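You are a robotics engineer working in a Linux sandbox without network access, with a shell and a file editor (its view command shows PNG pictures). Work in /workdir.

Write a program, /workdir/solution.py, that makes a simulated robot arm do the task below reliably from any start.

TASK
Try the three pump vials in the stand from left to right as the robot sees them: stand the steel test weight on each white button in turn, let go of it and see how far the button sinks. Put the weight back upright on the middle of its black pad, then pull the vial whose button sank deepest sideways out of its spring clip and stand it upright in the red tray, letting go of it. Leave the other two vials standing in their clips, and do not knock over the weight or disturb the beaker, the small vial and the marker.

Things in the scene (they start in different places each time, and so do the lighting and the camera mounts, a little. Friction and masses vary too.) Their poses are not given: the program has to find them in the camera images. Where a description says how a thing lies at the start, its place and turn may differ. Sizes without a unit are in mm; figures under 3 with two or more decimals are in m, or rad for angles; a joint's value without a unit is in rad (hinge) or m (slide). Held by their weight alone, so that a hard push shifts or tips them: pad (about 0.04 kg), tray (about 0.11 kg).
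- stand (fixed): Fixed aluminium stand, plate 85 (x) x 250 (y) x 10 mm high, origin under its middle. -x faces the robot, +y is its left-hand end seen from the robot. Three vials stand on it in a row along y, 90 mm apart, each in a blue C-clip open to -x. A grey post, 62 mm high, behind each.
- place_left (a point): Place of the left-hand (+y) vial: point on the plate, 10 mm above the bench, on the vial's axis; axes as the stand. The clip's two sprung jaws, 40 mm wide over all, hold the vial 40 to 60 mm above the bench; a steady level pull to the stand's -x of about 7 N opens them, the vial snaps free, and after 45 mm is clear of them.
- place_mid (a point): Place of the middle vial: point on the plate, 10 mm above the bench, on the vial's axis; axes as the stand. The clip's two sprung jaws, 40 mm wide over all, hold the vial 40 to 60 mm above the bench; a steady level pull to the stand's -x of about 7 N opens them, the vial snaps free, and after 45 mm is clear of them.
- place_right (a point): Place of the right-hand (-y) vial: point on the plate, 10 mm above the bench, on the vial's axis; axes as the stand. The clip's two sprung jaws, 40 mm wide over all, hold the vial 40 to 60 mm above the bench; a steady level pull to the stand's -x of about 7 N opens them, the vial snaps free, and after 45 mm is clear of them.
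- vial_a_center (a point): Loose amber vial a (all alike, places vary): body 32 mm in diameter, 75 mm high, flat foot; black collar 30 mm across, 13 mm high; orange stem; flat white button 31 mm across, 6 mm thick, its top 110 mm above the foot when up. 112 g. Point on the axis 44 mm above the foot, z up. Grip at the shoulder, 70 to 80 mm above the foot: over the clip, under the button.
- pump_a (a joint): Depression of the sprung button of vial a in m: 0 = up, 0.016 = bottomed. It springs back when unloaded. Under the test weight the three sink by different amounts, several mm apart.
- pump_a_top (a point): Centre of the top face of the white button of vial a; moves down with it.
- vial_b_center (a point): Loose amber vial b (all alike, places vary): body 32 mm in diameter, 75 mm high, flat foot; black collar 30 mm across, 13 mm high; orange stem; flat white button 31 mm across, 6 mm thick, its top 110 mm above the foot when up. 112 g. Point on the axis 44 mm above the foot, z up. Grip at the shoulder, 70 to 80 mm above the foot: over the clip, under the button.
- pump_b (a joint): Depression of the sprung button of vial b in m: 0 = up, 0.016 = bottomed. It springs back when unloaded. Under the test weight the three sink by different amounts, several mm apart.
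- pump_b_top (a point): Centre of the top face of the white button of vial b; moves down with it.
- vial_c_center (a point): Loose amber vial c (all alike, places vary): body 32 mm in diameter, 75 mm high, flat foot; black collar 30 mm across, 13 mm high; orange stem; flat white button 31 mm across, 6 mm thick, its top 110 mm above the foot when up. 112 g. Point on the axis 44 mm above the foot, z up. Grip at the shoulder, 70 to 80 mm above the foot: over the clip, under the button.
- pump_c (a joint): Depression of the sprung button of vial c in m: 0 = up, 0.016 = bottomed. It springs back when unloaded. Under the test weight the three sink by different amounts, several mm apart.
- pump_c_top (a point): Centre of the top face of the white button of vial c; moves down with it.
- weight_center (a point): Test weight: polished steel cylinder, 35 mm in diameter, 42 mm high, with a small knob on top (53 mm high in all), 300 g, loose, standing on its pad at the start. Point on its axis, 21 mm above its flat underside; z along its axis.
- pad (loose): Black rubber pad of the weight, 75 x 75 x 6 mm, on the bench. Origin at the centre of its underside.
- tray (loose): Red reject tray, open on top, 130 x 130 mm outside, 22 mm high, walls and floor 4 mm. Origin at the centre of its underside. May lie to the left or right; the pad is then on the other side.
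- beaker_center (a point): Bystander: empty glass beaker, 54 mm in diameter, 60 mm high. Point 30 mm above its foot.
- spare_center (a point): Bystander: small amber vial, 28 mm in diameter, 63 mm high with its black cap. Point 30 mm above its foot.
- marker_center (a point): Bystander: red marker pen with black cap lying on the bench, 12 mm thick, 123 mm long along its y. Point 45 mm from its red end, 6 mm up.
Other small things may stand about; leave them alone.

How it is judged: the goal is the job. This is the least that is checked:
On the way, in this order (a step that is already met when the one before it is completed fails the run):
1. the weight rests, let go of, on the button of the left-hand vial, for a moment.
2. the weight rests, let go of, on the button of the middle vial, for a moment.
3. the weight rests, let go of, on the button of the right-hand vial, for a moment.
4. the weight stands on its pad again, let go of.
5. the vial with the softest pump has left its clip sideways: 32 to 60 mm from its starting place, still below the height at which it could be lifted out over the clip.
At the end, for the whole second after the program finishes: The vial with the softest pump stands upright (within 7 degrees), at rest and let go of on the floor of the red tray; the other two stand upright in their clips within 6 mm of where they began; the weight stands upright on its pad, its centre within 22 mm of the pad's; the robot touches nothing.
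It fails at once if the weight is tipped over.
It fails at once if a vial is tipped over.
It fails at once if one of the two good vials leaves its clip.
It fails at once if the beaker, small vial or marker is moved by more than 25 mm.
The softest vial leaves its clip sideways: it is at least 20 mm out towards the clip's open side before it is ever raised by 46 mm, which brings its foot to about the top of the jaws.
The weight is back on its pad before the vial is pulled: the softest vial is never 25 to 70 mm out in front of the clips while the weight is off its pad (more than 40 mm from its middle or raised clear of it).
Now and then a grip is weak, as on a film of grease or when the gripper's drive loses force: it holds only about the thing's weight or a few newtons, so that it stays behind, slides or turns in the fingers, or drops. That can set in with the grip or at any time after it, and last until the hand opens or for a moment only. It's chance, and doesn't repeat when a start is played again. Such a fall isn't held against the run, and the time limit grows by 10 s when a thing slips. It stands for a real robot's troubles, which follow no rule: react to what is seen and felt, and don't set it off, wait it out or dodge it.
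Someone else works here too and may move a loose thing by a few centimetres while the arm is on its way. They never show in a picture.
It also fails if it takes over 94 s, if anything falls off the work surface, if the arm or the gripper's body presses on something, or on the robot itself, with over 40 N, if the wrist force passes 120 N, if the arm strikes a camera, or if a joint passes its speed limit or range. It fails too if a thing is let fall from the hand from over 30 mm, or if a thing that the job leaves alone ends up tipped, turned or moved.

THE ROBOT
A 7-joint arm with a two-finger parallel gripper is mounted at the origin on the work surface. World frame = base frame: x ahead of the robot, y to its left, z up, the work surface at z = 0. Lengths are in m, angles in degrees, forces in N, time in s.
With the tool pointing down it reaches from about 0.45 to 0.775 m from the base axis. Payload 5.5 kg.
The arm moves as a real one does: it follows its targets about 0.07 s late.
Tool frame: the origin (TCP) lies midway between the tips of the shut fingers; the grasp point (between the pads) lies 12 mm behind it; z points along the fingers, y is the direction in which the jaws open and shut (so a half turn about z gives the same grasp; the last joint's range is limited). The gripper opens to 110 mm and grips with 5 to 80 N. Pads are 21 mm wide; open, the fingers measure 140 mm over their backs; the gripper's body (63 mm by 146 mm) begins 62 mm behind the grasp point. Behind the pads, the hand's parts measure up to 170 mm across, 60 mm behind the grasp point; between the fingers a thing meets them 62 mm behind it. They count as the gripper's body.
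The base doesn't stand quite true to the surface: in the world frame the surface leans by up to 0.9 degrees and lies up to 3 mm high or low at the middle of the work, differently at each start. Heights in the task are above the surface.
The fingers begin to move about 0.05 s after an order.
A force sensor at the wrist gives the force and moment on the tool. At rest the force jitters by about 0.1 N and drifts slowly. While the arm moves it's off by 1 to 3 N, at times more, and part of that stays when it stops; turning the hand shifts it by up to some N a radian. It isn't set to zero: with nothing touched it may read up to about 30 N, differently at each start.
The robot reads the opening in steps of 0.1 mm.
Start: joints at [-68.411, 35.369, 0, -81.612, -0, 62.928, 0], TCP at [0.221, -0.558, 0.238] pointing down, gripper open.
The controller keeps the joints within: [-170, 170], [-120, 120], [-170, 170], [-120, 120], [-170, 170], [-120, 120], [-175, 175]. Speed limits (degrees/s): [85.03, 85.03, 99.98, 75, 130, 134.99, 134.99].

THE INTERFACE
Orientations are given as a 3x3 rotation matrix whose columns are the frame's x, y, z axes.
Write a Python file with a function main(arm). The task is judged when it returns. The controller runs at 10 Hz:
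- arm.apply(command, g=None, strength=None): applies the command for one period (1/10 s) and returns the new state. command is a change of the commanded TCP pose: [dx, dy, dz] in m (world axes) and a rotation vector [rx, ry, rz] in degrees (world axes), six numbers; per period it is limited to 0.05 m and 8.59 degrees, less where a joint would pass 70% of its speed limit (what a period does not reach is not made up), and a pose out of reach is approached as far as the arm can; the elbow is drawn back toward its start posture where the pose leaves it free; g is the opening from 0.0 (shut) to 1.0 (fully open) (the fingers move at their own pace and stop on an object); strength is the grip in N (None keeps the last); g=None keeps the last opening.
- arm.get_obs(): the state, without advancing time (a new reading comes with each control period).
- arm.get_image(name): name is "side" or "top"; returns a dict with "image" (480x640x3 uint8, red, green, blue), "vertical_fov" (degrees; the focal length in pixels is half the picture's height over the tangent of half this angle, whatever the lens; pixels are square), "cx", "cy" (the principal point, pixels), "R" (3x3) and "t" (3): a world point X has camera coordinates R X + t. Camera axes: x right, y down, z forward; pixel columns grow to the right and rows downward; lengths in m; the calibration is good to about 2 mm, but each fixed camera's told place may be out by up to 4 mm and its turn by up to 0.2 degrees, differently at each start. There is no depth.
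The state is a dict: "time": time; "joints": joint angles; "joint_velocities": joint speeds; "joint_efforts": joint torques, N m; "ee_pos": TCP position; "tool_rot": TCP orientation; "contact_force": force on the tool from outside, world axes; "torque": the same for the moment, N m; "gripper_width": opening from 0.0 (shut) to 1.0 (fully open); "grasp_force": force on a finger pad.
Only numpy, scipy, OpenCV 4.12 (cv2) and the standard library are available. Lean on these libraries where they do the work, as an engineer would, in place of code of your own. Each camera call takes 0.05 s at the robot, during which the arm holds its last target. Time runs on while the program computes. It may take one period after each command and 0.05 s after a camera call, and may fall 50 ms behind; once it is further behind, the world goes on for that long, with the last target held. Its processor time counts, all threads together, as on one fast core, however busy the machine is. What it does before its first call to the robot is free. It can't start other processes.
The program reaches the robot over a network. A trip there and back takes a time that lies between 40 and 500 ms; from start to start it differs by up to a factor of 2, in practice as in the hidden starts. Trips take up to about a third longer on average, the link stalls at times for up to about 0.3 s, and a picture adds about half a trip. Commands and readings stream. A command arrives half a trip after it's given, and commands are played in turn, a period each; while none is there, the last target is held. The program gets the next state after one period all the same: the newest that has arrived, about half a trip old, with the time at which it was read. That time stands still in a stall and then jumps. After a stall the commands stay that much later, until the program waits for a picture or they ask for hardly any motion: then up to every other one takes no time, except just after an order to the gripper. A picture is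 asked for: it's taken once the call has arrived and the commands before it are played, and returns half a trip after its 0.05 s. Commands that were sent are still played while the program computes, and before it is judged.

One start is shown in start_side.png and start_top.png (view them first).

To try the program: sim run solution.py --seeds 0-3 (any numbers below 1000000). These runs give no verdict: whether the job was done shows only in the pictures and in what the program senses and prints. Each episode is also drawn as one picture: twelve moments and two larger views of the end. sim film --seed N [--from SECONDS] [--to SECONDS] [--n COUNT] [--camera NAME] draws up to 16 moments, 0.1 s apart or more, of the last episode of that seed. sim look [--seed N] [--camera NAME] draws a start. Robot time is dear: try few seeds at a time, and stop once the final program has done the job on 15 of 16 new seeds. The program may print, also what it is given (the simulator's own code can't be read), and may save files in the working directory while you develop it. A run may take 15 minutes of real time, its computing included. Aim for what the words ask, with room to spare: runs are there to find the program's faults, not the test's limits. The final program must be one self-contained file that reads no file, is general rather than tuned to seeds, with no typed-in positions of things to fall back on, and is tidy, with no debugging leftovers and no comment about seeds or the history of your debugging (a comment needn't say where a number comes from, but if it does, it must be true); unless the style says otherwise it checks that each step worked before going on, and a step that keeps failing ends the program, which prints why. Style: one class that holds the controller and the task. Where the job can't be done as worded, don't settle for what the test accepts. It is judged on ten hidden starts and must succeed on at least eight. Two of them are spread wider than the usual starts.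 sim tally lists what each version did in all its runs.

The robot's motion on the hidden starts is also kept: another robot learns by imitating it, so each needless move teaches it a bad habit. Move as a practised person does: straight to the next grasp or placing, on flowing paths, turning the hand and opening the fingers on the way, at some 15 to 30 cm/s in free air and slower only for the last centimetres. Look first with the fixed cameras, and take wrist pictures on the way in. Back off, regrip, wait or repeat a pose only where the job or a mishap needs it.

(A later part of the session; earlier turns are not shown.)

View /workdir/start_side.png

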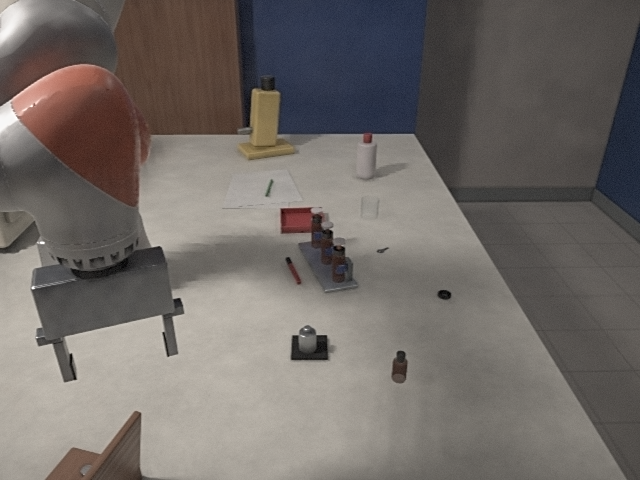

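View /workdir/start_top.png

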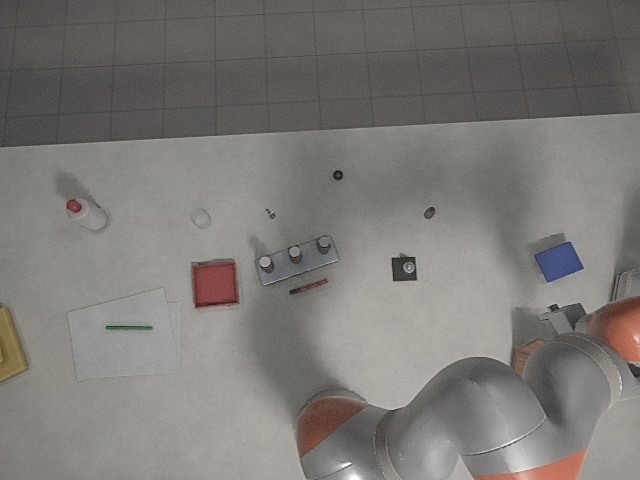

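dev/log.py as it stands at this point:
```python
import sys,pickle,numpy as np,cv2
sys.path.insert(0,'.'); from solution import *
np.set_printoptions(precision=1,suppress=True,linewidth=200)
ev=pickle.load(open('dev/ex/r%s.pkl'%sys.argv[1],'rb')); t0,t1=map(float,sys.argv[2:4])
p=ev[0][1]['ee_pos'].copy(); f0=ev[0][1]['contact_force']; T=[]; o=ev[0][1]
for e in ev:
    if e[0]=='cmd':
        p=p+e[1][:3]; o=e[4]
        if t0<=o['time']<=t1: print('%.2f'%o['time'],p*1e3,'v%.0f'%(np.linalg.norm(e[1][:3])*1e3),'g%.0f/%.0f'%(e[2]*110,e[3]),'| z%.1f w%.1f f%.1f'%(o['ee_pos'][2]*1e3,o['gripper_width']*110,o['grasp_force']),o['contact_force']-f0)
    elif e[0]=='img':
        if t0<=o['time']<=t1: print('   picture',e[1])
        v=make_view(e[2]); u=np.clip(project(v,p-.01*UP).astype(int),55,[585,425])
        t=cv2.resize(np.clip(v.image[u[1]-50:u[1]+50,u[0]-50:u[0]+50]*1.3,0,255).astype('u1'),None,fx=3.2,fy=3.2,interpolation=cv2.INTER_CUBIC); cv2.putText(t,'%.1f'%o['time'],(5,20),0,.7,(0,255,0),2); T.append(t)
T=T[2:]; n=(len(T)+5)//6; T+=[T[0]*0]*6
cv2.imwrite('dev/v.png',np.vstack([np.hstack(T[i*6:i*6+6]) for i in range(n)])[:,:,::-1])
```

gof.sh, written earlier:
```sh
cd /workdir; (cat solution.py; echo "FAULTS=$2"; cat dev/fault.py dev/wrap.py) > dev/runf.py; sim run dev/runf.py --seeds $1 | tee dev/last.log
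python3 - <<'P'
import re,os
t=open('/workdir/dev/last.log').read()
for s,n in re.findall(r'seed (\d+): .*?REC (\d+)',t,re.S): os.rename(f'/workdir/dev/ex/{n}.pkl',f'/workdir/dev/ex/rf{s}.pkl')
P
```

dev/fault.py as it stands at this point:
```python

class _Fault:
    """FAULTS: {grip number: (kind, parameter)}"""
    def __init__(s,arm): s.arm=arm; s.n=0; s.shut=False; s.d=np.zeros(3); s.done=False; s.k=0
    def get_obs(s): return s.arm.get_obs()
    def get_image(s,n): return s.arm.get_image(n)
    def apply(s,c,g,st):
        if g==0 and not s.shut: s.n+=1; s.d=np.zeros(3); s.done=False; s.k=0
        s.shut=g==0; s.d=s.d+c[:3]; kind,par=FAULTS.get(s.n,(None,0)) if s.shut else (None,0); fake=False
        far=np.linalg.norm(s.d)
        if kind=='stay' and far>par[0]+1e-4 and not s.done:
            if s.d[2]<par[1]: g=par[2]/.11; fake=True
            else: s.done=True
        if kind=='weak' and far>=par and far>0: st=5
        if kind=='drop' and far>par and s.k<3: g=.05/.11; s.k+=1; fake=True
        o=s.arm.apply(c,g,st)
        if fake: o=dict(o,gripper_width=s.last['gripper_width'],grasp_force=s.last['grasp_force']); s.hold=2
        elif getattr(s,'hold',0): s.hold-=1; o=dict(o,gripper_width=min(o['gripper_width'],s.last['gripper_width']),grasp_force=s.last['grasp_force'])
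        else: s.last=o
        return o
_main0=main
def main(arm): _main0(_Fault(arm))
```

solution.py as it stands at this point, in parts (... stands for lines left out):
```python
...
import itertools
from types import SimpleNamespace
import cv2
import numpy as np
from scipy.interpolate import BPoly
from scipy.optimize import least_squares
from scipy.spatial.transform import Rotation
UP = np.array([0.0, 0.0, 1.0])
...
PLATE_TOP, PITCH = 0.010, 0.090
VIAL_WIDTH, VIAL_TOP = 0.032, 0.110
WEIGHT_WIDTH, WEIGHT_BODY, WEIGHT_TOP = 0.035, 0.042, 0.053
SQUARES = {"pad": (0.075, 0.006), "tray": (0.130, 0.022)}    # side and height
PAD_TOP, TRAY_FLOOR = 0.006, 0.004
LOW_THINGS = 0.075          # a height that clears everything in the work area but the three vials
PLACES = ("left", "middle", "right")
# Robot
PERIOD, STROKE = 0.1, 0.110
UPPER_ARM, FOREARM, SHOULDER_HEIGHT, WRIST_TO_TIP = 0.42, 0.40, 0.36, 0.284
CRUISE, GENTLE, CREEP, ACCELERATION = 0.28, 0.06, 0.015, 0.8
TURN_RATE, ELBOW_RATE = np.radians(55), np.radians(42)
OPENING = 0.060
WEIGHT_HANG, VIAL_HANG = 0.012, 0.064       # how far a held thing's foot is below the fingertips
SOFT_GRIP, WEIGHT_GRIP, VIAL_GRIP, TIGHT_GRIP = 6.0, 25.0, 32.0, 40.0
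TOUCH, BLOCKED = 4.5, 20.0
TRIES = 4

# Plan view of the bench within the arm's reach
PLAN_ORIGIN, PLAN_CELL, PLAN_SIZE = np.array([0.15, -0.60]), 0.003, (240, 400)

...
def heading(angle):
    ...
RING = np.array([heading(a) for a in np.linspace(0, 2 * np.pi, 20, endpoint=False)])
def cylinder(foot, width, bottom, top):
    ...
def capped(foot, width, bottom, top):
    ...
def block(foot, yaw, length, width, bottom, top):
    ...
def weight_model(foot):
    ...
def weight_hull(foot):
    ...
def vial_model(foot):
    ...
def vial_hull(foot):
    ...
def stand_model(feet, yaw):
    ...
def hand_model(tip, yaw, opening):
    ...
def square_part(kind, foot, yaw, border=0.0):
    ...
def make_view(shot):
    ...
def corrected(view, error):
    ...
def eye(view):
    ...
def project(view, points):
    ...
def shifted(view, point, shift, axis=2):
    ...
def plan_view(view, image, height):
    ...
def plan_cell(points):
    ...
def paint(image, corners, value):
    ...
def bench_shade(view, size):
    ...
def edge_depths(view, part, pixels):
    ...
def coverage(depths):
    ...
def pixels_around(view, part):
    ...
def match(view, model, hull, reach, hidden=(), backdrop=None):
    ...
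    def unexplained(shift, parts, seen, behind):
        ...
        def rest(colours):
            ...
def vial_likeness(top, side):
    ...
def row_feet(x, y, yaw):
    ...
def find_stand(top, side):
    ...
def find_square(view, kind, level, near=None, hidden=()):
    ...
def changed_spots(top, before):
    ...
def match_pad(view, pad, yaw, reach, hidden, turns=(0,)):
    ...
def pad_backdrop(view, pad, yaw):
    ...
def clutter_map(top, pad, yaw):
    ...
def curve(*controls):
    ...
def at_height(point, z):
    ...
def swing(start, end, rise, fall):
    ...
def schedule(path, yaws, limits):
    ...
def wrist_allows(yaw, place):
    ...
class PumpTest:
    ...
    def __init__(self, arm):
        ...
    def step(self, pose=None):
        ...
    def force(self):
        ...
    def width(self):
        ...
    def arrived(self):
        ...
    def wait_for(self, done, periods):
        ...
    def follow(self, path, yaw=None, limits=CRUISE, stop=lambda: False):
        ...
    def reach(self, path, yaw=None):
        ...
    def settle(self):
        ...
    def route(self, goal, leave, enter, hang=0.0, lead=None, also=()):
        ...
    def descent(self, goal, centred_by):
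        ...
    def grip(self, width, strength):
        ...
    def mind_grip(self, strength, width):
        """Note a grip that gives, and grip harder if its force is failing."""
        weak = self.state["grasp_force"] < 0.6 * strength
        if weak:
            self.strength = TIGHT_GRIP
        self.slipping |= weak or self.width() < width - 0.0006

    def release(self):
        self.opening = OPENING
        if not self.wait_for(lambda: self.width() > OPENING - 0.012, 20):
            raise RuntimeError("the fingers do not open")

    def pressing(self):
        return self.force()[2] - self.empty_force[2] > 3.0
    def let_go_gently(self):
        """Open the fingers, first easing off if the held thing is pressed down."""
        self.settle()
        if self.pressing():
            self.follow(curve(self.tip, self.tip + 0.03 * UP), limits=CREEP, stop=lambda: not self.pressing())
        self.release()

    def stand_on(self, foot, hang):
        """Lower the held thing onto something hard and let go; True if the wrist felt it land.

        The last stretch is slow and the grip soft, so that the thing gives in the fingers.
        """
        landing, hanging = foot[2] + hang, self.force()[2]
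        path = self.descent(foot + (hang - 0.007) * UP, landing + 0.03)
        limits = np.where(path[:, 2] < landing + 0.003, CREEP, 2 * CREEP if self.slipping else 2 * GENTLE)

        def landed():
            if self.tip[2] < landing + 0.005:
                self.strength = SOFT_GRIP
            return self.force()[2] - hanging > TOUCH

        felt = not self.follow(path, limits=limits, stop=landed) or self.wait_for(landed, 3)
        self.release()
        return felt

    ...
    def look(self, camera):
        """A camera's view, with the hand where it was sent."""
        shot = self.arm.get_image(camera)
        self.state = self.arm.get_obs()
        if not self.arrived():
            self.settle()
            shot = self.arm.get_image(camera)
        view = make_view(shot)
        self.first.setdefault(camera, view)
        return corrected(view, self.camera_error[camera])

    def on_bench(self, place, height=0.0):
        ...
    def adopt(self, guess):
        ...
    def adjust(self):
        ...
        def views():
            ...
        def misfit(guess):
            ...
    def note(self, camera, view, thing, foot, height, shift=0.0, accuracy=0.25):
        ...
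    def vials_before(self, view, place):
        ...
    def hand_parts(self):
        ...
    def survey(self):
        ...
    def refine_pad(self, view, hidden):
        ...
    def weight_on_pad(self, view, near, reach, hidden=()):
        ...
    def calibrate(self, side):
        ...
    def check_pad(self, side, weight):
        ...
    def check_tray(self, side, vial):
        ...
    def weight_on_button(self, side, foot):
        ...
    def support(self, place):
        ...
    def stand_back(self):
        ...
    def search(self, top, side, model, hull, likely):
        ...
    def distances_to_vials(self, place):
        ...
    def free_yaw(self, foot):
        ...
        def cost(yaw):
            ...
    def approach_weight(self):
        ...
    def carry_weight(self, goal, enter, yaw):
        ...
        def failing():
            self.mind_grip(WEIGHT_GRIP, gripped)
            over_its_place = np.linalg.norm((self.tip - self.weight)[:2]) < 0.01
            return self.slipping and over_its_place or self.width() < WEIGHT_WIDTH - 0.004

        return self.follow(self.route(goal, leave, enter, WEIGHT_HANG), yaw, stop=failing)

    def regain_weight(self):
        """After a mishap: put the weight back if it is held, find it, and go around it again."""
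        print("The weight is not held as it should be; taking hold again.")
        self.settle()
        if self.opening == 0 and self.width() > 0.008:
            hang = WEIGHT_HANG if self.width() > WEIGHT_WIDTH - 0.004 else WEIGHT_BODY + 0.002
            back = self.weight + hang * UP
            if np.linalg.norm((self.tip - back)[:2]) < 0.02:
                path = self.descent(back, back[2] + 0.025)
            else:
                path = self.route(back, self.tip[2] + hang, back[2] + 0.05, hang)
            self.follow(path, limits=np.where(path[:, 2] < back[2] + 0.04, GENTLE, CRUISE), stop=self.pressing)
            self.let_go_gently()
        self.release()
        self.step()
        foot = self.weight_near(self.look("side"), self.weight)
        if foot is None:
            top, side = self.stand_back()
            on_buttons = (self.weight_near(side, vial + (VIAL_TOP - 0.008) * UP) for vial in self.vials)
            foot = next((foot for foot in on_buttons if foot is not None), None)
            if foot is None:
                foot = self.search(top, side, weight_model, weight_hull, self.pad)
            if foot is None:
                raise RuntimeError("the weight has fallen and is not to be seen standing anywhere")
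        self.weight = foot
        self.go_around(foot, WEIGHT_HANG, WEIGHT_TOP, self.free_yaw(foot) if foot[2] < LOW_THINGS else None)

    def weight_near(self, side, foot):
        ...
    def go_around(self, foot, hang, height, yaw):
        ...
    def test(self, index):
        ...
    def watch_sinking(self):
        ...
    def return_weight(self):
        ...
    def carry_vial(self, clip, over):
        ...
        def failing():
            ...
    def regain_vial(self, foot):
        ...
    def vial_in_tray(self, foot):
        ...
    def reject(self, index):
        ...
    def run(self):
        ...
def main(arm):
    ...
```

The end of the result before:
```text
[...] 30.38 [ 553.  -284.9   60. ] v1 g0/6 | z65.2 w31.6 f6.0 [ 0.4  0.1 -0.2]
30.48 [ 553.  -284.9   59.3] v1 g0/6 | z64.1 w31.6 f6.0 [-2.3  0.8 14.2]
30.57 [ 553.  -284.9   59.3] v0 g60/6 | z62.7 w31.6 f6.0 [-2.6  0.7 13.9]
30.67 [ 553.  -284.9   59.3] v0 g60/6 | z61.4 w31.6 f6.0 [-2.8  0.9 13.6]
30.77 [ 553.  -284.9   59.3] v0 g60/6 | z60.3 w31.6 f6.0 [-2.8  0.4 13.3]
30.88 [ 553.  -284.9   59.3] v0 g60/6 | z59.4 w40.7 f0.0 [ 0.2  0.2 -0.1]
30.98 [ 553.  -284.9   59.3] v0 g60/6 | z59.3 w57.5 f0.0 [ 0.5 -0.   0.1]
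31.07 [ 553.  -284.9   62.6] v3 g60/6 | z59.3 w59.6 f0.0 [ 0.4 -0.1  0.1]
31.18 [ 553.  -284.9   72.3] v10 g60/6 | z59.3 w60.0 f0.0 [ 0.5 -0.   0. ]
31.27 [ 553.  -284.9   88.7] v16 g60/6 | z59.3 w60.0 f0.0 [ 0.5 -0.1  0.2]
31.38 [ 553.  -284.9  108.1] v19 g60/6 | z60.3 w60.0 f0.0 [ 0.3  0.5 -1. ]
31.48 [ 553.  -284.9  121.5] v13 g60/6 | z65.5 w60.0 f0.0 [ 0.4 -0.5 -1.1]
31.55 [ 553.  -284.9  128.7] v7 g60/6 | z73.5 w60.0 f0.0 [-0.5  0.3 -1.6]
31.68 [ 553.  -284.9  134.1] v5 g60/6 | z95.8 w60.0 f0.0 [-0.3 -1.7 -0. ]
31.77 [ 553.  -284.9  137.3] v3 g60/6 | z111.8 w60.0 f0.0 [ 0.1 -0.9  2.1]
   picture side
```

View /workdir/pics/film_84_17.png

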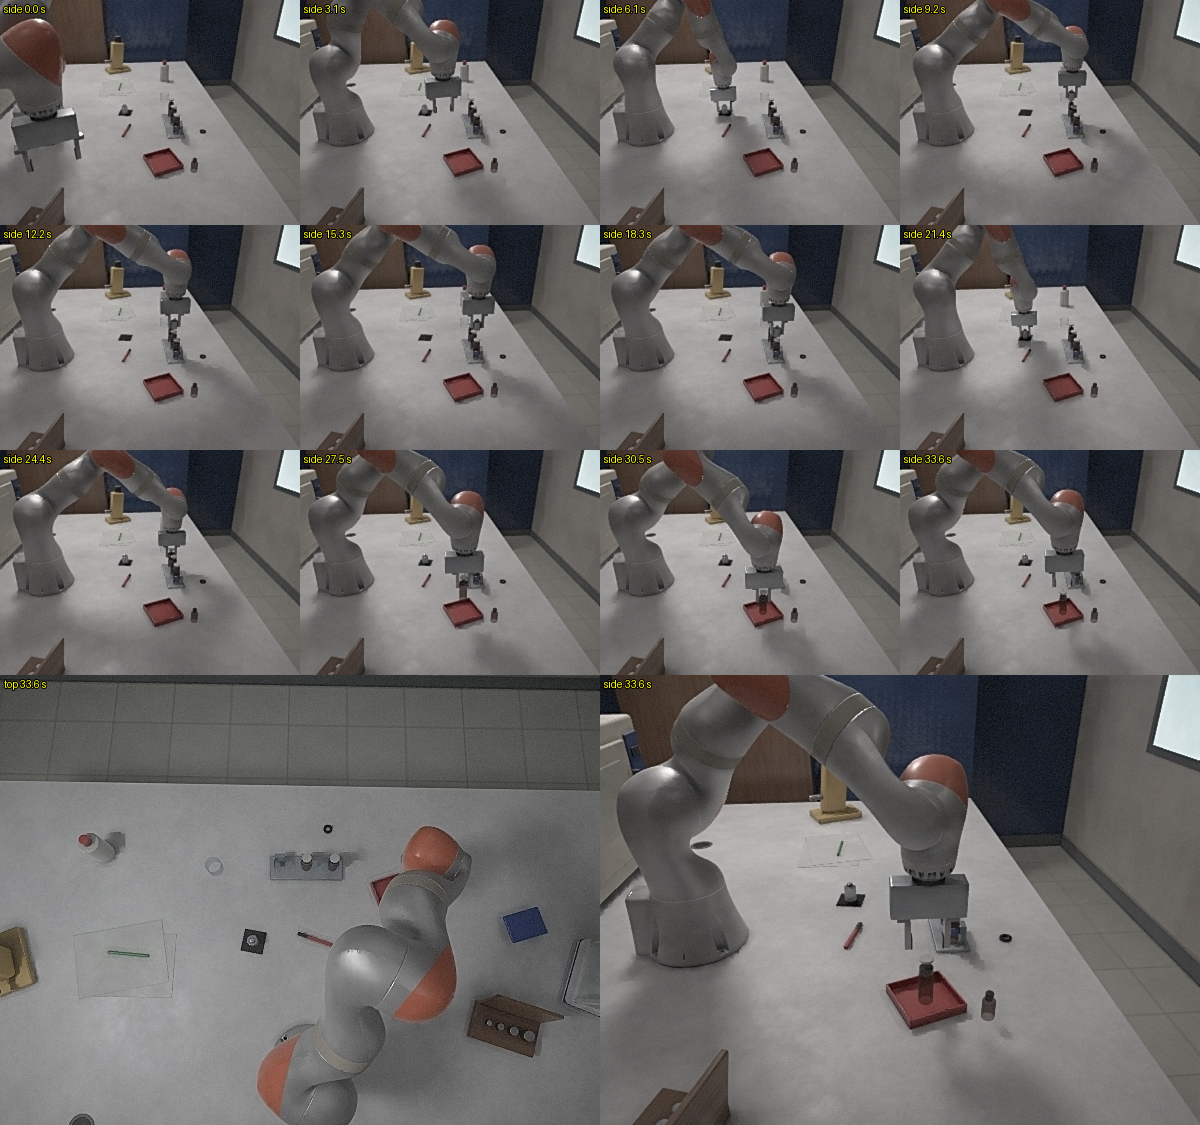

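```bash
cd /workdir && sim run solution.py --seeds 100-103
```

```text
seed 100: ran (28.19 s, 0.74 s of it while the program computed)
  peaks (forces smoothed over 0.04 s; joint_speed as a share of its limit): {'wrist_N': 13.62, 'joint_speed': 0.55}
  printed:
    The buttons sank 13.0, 4.9, 8.0 mm from left to right: the left pump is the softest.
    Done: the weight is on its pad and the softest vial stands in the tray.
seed 101: ran (32.73 s, 1.22 s of it while the program computed)
  peaks (forces smoothed over 0.04 s; joint_speed as a share of its limit): {'wrist_N': 80.37, 'joint_speed': 0.35}
  printed:
    The weight is not held as it should be; taking hold again.
    The buttons sank 5.3, 10.0, 3.0 mm from left to right: the middle pump is the softest.
    Done: the weight is on its pad and the softest vial stands in the tray.
seed 102: ran (27.65 s, 0.85 s of it while the program computed)
  peaks (forces smoothed over 0.04 s; joint_speed as a share of its limit): {'wrist_N': 11.71, 'joint_speed': 0.55}; upsets: ['tray was moved 26 mm at 2.3 s']
  printed:
    The buttons sank 4.7, 2.2, 8.9 mm from left to right: the right pump is the softest.
    The tray has been moved by 24 mm.
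    Done: the weight is on its pad and the softest vial stands in the tray.
seed 103: ran (31.63 s, 1.0 s of it while the program computed)
  peaks (forces smoothed over 0.04 s; joint_speed as a share of its limit): {'wrist_N': 11.35, 'joint_speed': 0.36}; upsets: ['tray was moved 18 mm at 7.5 s']
  printed:
    The buttons sank 4.3, 11.1, 6.9 mm from left to right: the middle pump is the softest.
    The tray has been moved by 11 mm.
    Done: the weight is on its pad and the softest vial stands in the tray.
seed 100 drawn, picture: /workdir/pics/film_88_100.png
seed 101 drawn, picture: /workdir/pics/film_88_101.png
seed 102 drawn, picture: /workdir/pics/film_88_102.png
seed 103 drawn, picture: /workdir/pics/film_88_103.png
4 run
```

View /workdir/pics/film_88_101.png

```bash
cd /workdir && sim tally | tail -3
```

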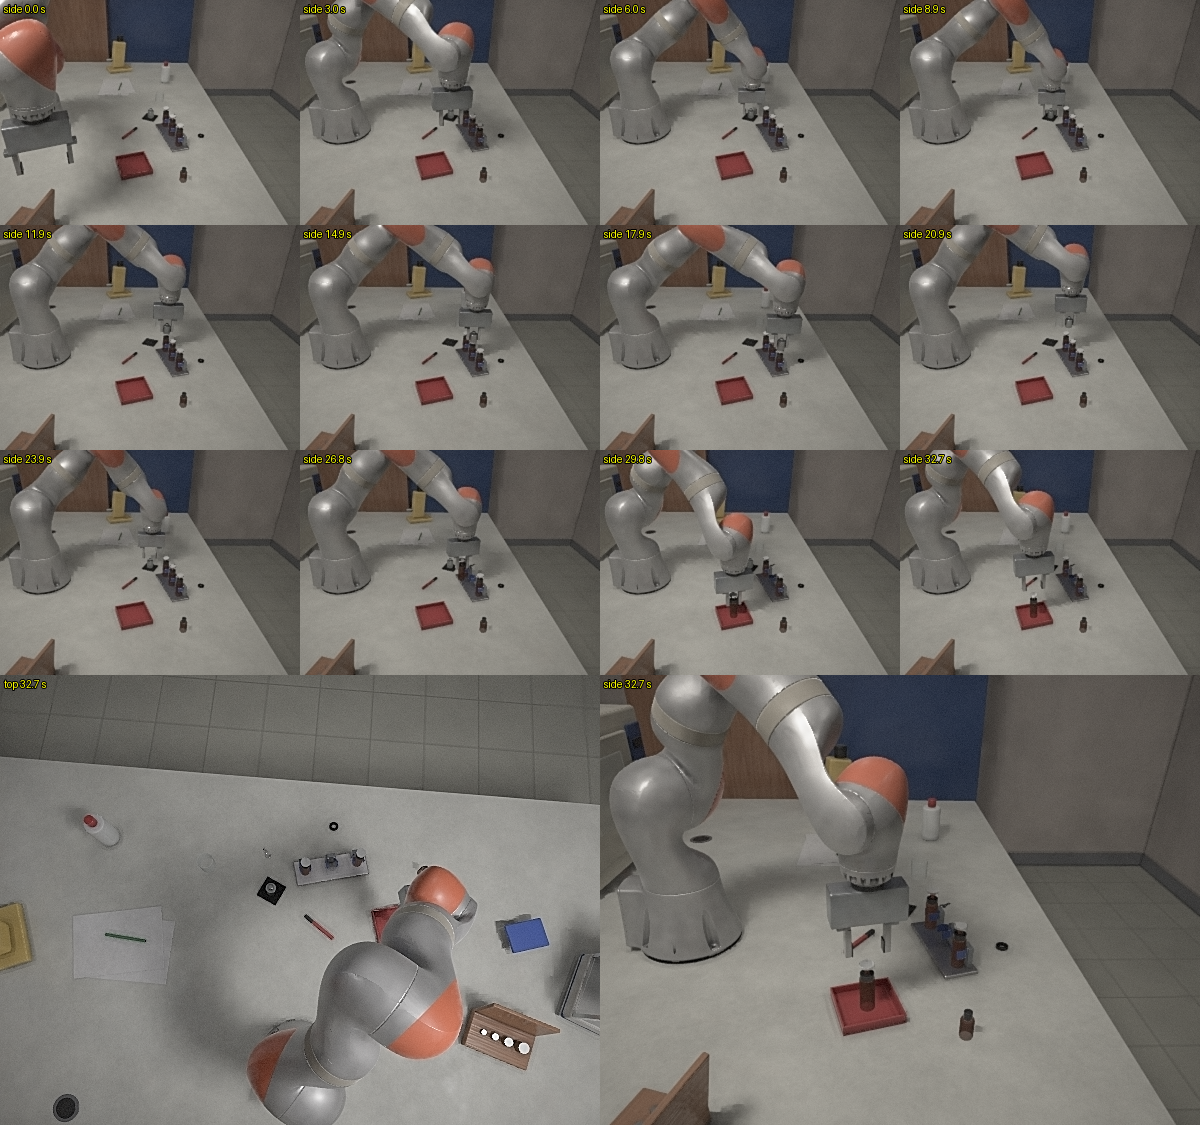

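```text
version 12, dev/runf.py: 1 runs, on seeds 16; peak wrist force 13 N, highest fall 1 mm, largest shift of a thing to be left alone 0 mm
version 13, dev/runf.py: 1 runs, on seeds 17; peak wrist force 14 N, highest fall 1 mm, largest shift of a thing to be left alone 0 mm
version 14, solution.py as it stands: 4 runs, on seeds 100-103; peak wrist force 80 N, highest fall 1 mm, largest shift of a thing to be left alone 0 mm
```

```bash
cd /workdir && sim film --seed 101 --from 5.4 --to 9.2 --n 16 --camera side
```

```text
picture: /workdir/pics/part_0_101.png
```

View /workdir/pics/part_0_101.png

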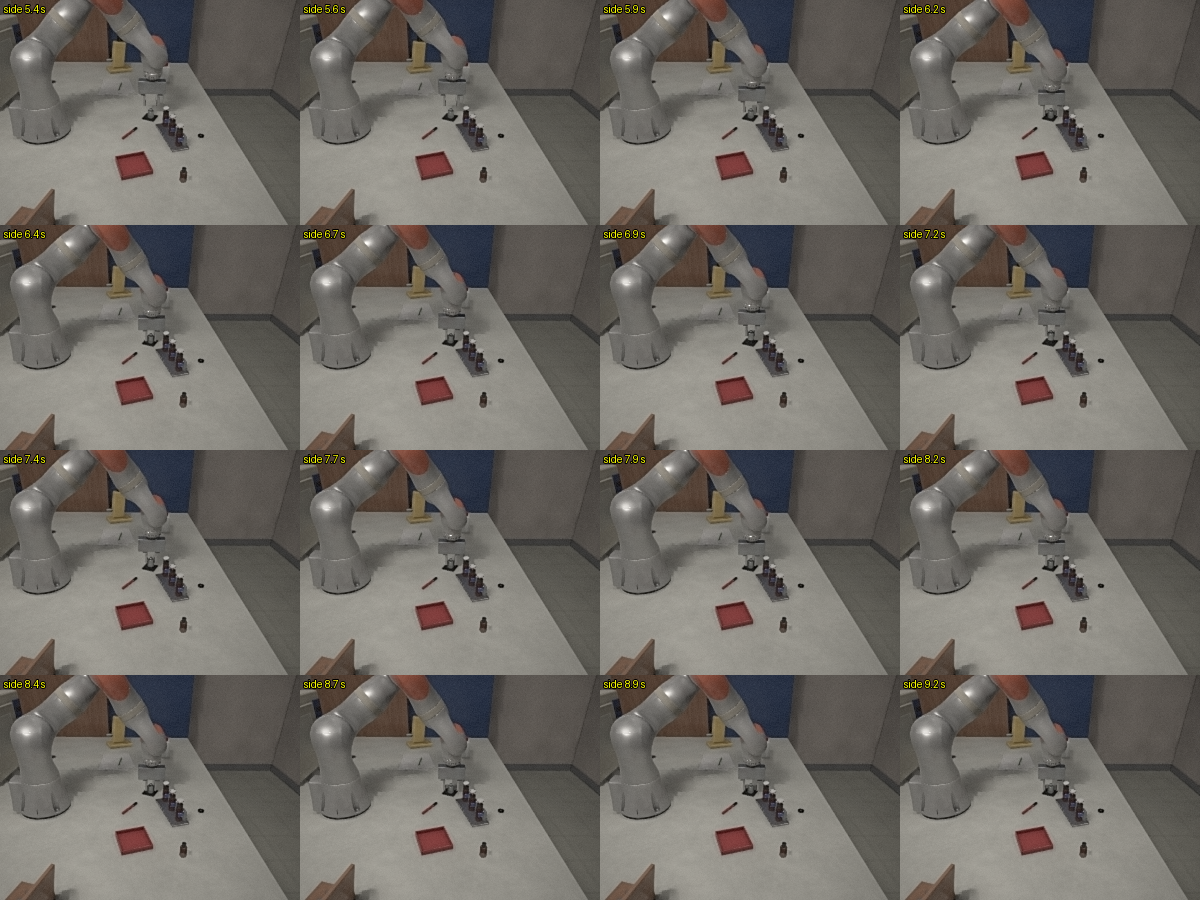

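```bash
cd /workdir && python3 - <<'P'
s=open('solution.py').read()
def rep(a,b):
    global s
    assert s.count(a)==1,a
    s=s.replace(a,b)
rep('''    def release(self):
''','''    def ease_grip(self, landing):
        """Loosen the grip near the landing height, so that the held thing gives in the fingers.

        A thing that has slipped may hang low, so then the grip is eased earlier.
        """
        above = self.tip[2] - landing
        if above < 0.005:
            self.strength = SOFT_GRIP
        elif above < 0.032 and self.slipping and self.state["grasp_force"] > EASY_GRIP:
            self.strength = EASY_GRIP

    def release(self):
''')
rep("SOFT_GRIP, WEIGHT_GRIP, VIAL_GRIP, TIGHT_GRIP = 6.0, 25.0, 32.0, 40.0","SOFT_GRIP, EASY_GRIP, WEIGHT_GRIP, VIAL_GRIP, TIGHT_GRIP = 6.0, 11.0, 25.0, 32.0, 40.0")
rep('''        """Lower the held thing onto something hard and let go; True if the wrist felt it land.

        The last stretch is slow and the grip soft, so that the thing gives in the fingers.
        """
''','''        """Lower the held thing onto something hard and let go; True if the wrist felt it land."""
''')
rep('''        limits = np.where(path[:, 2] < landing + 0.003, CREEP, 2 * CREEP if self.slipping else 2 * GENTLE)

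        def landed():
            if self.tip[2] < landing + 0.005:
                self.strength = SOFT_GRIP
''','''        limits = np.where(path[:, 2] < landing + 0.003, CREEP, GENTLE if self.slipping else 2 * GENTLE)

        def landed():
            self.ease_grip(landing)
''')
rep('''        self.settle()
        if self.opening == 0 and self.width() > 0.008:
            hang = WEIGHT_HANG if self.width() > WEIGHT_WIDTH - 0.004 else WEIGHT_BODY + 0.002
            back = self.weight + hang * UP
            if np.linalg.norm((self.tip - back)[:2]) < 0.02:
                path = self.descent(back, back[2] + 0.025)
            else:
                path = self.route(back, self.tip[2] + hang, back[2] + 0.05, hang)
            self.follow(path, limits=np.where(path[:, 2] < back[2] + 0.04, GENTLE, CRUISE), stop=self.pressing)
            self.let_go_gently()
        self.release()
''','''        self.settle()
        if self.opening == 0 and self.width() > 0.008:
            self.put_weight_back()
        self.release()
''')
rep('''    def regain_weight(self):
''','''    def put_weight_back(self):
        """Stand the badly held weight where it came from; it may hang by its knob."""
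        hang = WEIGHT_HANG if self.width() > WEIGHT_WIDTH - 0.004 else WEIGHT_BODY + 0.002
        back = self.weight + hang * UP
        if np.linalg.norm((self.tip - back)[:2]) < 0.02:
            path = self.descent(back, back[2] + 0.025)
        else:
            path = self.route(back, self.tip[2] + hang, back[2] + 0.05, hang)

        def landed():
            if np.linalg.norm((self.tip - back)[:2]) < 0.005:
                self.ease_grip(back[2])
            return self.pressing()

        if not landed():
            self.follow(path, limits=np.where(path[:, 2] < back[2] + 0.04, GENTLE, CRUISE), stop=landed)
        self.let_go_gently()

    def regain_weight(self):
''')
open('solution.py','w').write(s)
P
cat >> dev/fault.py <<'P'
P
python3 - <<'P'
s=open('/workdir/dev/fault.py').read()
s=s.replace("        if kind=='weak'","        if kind=='dip' and far>1e-4 and s.k<par: g=.0356/.11; s.k+=1\n        if kind=='weak'")
open('/workdir/dev/fault.py','w').write(s)
P
bash dev/gof.sh 18 "{1:('dip',2),4:('dip',2)}"; python3 dev/log.py f18 5.5 10.5
```

```text
seed 18: ran (36.78 s, 0.91 s of it while the program computed)
  peaks (forces smoothed over 0.04 s; joint_speed as a share of its limit): {'wrist_N': 22.64, 'joint_speed': 0.44}; upsets: ['tray was moved 35 mm at 21.0 s']
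  printed:
    The weight is not held as it should be; taking hold again.
    The weight is not held as it should be; taking hold again.
    The buttons sank 10.9, 6.6, 4.1 mm from left to right: the left pump is the softest.
    The tray has been moved by 37 mm.
    Done: the weight is on its pad and the softest vial stands in the tray.
    REC 02453701
seed 18 drawn, picture: /workdir/pics/film_89_18.png
1 run
5.71 [353.3 233.   79.9] v4 g60/25 | z83.7 w60.0 f0.0 [ 0.5 -0.2  0.1]
5.78 [353.1 232.8  68.1] v12 g60/25 | z83.5 w60.0 f0.0 [ 0.4 -0.3  1.2]
5.91 [353.1 232.8  49.2] v19 g60/25 | z77.8 w60.0 f0.0 [0.1 1.3 1.9]
6.01 [353.1 232.8  34.4] v15 g60/25 | z65.4 w60.0 f0.0 [0.8 1.  1.7]
6.11 [353.1 232.8  26.9] v8 g60/25 | z47.9 w60.0 f0.0 [ 0.   0.6 -1. ]
6.20 [353.1 232.8  21. ] v6 g60/25 | z35.3 w60.0 f0.0 [ 0.   0.3 -2.9]
6.28 [353.1 232.8  17.3] v4 g60/25 | z28.5 w60.0 f0.0 [-0.3  0.5 -0.7]
6.41 [353.1 232.8  17.3] v0 g0/25 | z21.1 w60.0 f0.0 [-0.6 -0.3 -0.3]
6.51 [353.1 232.8  17.3] v0 g0/25 | z17.7 w58.4 f0.0 [ 0.1  0.2 -0.9]
6.61 [353.1 232.8  17.3] v0 g0/25 | z17.3 w34.4 f24.9 [-0.3 -0.2  1.6]
6.71 [353.1 232.8  21.1] v4 g36/25 | z17.3 w34.4 f24.9 [-0.  -0.1 -0.1]
6.80 [353.1 232.8  32.5] v11 g36/25 | z17.7 w34.6 f9.6 [ 0.3  0.9 -4. ]
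6.90 [353.1 232.8  32.5] v0 g0/40 | z21.6 w35.5 f0.2 [-0.4 -0.4 -4. ]
7.01 [353.1 232.8  32.5] v0 g0/40 | z31.2 w34.3 f37.9 [1.2 0.4 0.1]
7.11 [353.1 232.8  29.8] v3 g0/11 | z32.5 w34.2 f40.0 [ 0.1  0.1 -2.8]
7.19 [353.1 232.8  24.9] v5 g0/11 | z32.3 w34.5 f11.0 [ 0.1  0.2 -2. ]
7.31 [353.1 232.8  20. ] v5 g0/11 | z29.5 w34.6 f11.0 [-7.7 -0.8 22.2]
7.41 [353.1 232.8  20. ] v0 g0/6 | z24.9 w34.6 f11.0 [-6.9  1.  21.4]
7.50 [353.1 232.8  20. ] v0 g0/6 | z20.8 w34.7 f6.0 [-4.1  0.8 10.3]
7.59 [353.1 232.8  20.7] v1 g0/6 | z20.0 w34.7 f6.0 [-5.4  0.6 11.9]
7.71 [353.1 232.8  22.1] v1 g0/6 | z20.1 w34.7 f6.0 [-4.1  0.7  5.3]
7.80 [353.1 232.8  23.5] v1 g0/6 | z20.7 w34.7 f6.0 [ 0.5  0.3 -3.1]
7.90 [353.1 232.8  23.5] v0 g60/6 | z22.0 w34.7 f6.0 [ 0.6  0.1 -2.9]
8.00 [353.1 232.8  23.5] v0 g60/6 | z23.3 w35.3 f0.0 [ 0.  -0.2  0.1]
8.10 [353.1 232.8  23.5] v0 g60/6 | z23.5 w55.2 f0.0 [0.1 0.2 0.1]
8.21 [353.1 232.8  23.5] v0 g60/6 | z23.5 w59.6 f0.0 [0.  0.2 0.1]
8.30 [353.1 232.8  23.5] v0 g60/6 | z23.5 w59.9 f0.0 [-0.   0.1 -0. ]
   picture side
8.65 [353.1 232.8  20.4] v3 g60/6 | z23.5 w60.0 f0.0 [0.1 0.1 0.1]
8.74 [353.1 232.8  17.3] v3 g60/6 | z23.1 w60.0 f0.0 [ 0.1 -0.1  0.9]
8.85 [353.1 232.8  17.3] v0 g0/25 | z20.4 w60.0 f0.0 [0.6 0.1 0. ]
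8.96 [353.1 232.8  17.3] v0 g0/25 | z17.6 w58.4 f0.0 [ 0.3 -0.1 -0.8]
9.05 [353.1 232.8  17.3] v0 g0/25 | z17.3 w34.4 f25.0 [ 0.  -0.1  1.8]
9.13 [353.1 232.8  21.1] v4 g0/25 | z17.3 w34.4 f24.9 [ 0.  -0.3  0.6]
9.24 [353.1 232.8  32.5] v11 g0/25 | z17.3 w34.4 f24.9 [ 0.3  0.  -1.2]
9.35 [353.1 232.8  51.4] v19 g0/25 | z20.1 w34.4 f24.9 [ 0.7  0.2 -5.5]
9.46 [353.1 232.8  70.5] v19 g0/25 | z30.2 w34.4 f24.9 [-1.2 -0.2 -6.7]
9.56 [356.5 232.1  83.7] v14 g0/25 | z47.3 w34.4 f24.9 [ 0.3 -0.4 -1.7]
9.66 [370.7 228.9  97.4] v20 g0/25 | z66.1 w34.4 f24.9 [0.2 0.  0.1]
9.76 [392.5 222.8 111.2] v26 g0/25 | z80.8 w34.4 f24.9 [-4.9  1.4 -1.4]
9.85 [415.8 214.9 123. ] v27 g0/25 | z93.2 w34.4 f24.9 [-2.8  2.3 -2.6]
9.95 [439.2 205.4 133.1] v27 g0/25 | z106.9 w34.4 f24.9 [ 0.9  1.1 -0.8]
10.06 [462.4 194.5 142.2] v27 g0/25 | z120.3 w34.4 f24.9 [ 0.1  0.4 -0.2]
10.15 [485.3 182.  150.2] v27 g0/25 | z130.0 w34.4 f24.9 [-0.8  1.1  0.6]
10.24 [507.7 168.3 157.4] v27 g0/25 | z138.6 w34.4 f24.9 [ 0.7  0.8 -3.4]
10.36 [529.5 153.2 163.6] v27 g0/25 | z148.4 w34.4 f24.9 [-1.8  0.1 -2.7]
10.43 [550.7 136.8 168.9] v27 g0/25 | z153.9 w34.4 f24.9 [ 0.5  0.3 -2.1]
```

```bash
cd /workdir && sim run solution.py --seeds 104-107; sim run solution.py --seeds 108-111
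```

```text
seed 104: ran (29.82 s, 1.12 s of it while the program computed)
  peaks (forces smoothed over 0.04 s; joint_speed as a share of its limit): {'wrist_N': 13.3, 'joint_speed': 0.35}
  printed:
    The buttons sank 6.6, 3.5, 9.9 mm from left to right: the right pump is the softest.
    Done: the weight is on its pad and the softest vial stands in the tray.
seed 105: ran (36.75 s, 1.15 s of it while the program computed)
  peaks (forces smoothed over 0.04 s; joint_speed as a share of its limit): {'wrist_N': 13.33, 'joint_speed': 0.54}; upsets: ['tray was moved 29 mm at 32.1 s']
  printed:
    The weight is not held as it should be; taking hold again.
    The weight is not held as it should be; taking hold again.
    The buttons sank 12.4, 8.4, 5.4 mm from left to right: the left pump is the softest.
    The tray has been moved by 31 mm.
    Done: the weight is on its pad and the softest vial stands in the tray.
seed 106: ran (31.94 s, 1.06 s of it while the program computed)
  peaks (forces smoothed over 0.04 s; joint_speed as a share of its limit): {'wrist_N': 11.59, 'joint_speed': 0.38}
  printed:
    The buttons sank 6.8, 4.2, 11.5 mm from left to right: the right pump is the softest.
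    Done: the weight is on its pad and the softest vial stands in the tray.
seed 107: ran (30.38 s, 0.51 s of it while the program computed)
  peaks (forces smoothed over 0.04 s; joint_speed as a share of its limit): {'wrist_N': 12.17, 'joint_speed': 0.4}
  printed:
    The buttons sank 5.1, 12.2, 7.9 mm from left to right: the middle pump is the softest.
    Done: the weight is on its pad and the softest vial stands in the tray.
seed 104 drawn, picture: /workdir/pics/film_93_104.png
seed 105 drawn, picture: /workdir/pics/film_93_105.png
seed 106 drawn, picture: /workdir/pics/film_93_106.png
seed 107 drawn, picture: /workdir/pics/film_93_107.png
4 run
seed 108: ran (33.03 s, 0.62 s of it while the program computed)
  peaks (forces smoothed over 0.04 s; joint_speed as a share of its limit): {'wrist_N': 12.72, 'joint_speed': 0.36}; upsets: ['tray was moved 27 mm at 2.7 s']
  printed:
    The buttons sank 3.0, 10.9, 6.8 mm from left to right: the middle pump is the softest.
    The tray has been moved by 25 mm.
    Done: the weight is on its pad and the softest vial stands in the tray.
seed 109: ran (32.56 s, 0.79 s of it while the program computed)
  peaks (forces smoothed over 0.04 s; joint_speed as a share of its limit): {'wrist_N': 12.58, 'joint_speed': 0.34}
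  printed:
    The buttons sank 3.3, 10.5, 6.0 mm from left to right: the middle pump is the softest.
    Done: the weight is on its pad and the softest vial stands in the tray.
seed 110: ran (31.31 s, 0.7 s of it while the program computed)
  peaks (forces smoothed over 0.04 s; joint_speed as a share of its limit): {'wrist_N': 11.96, 'joint_speed': 0.37}
  printed:
    The buttons sank 6.1, 2.5, 9.8 mm from left to right: the right pump is the softest.
    Done: the weight is on its pad and the softest vial stands in the tray.
seed 111: ran (29.22 s, 0.89 s of it while the program computed)
  peaks (forces smoothed over 0.04 s; joint_speed as a share of its limit): {'wrist_N': 12.92, 'joint_speed': 0.38}
  printed:
    The buttons sank 5.3, 10.2, 2.8 mm from left to right: the middle pump is the softest.
    Done: the weight is on its pad and the softest vial stands in the tray.
seed 108 drawn, picture: /workdir/pics/film_97_108.png
seed 109 drawn, picture: /workdir/pics/film_97_109.png
seed 110 drawn, picture: /workdir/pics/film_97_110.png
seed 111 drawn, picture: /workdir/pics/film_97_111.png
4 run
```

View /workdir/pics/film_93_105.png

```bash
cd /workdir && cat > dev/ends.py <<'P'
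import sys,glob,cv2,numpy as np
T=[]
for s in sys.argv[1:]:
    im=cv2.imread(sorted(glob.glob(f'pics/film_*_{s}.png'))[-1])[675:]
    t=np.hstack([im[110:330,130:520],im[170:390,790:1130]]); t=cv2.resize(t,None,fx=1.3,fy=1.3,interpolation=cv2.INTER_CUBIC); cv2.putText(t,s,(5,22),0,.8,(0,255,0),2); T.append(t)
cv2.imwrite('dev/v.png',np.vstack([np.hstack(T[i:i+2]) for i in range(0,len(T),2)]))
P
python3 dev/ends.py 104 105 106 107 108 109 110 111
```

View /workdir/dev/v.png

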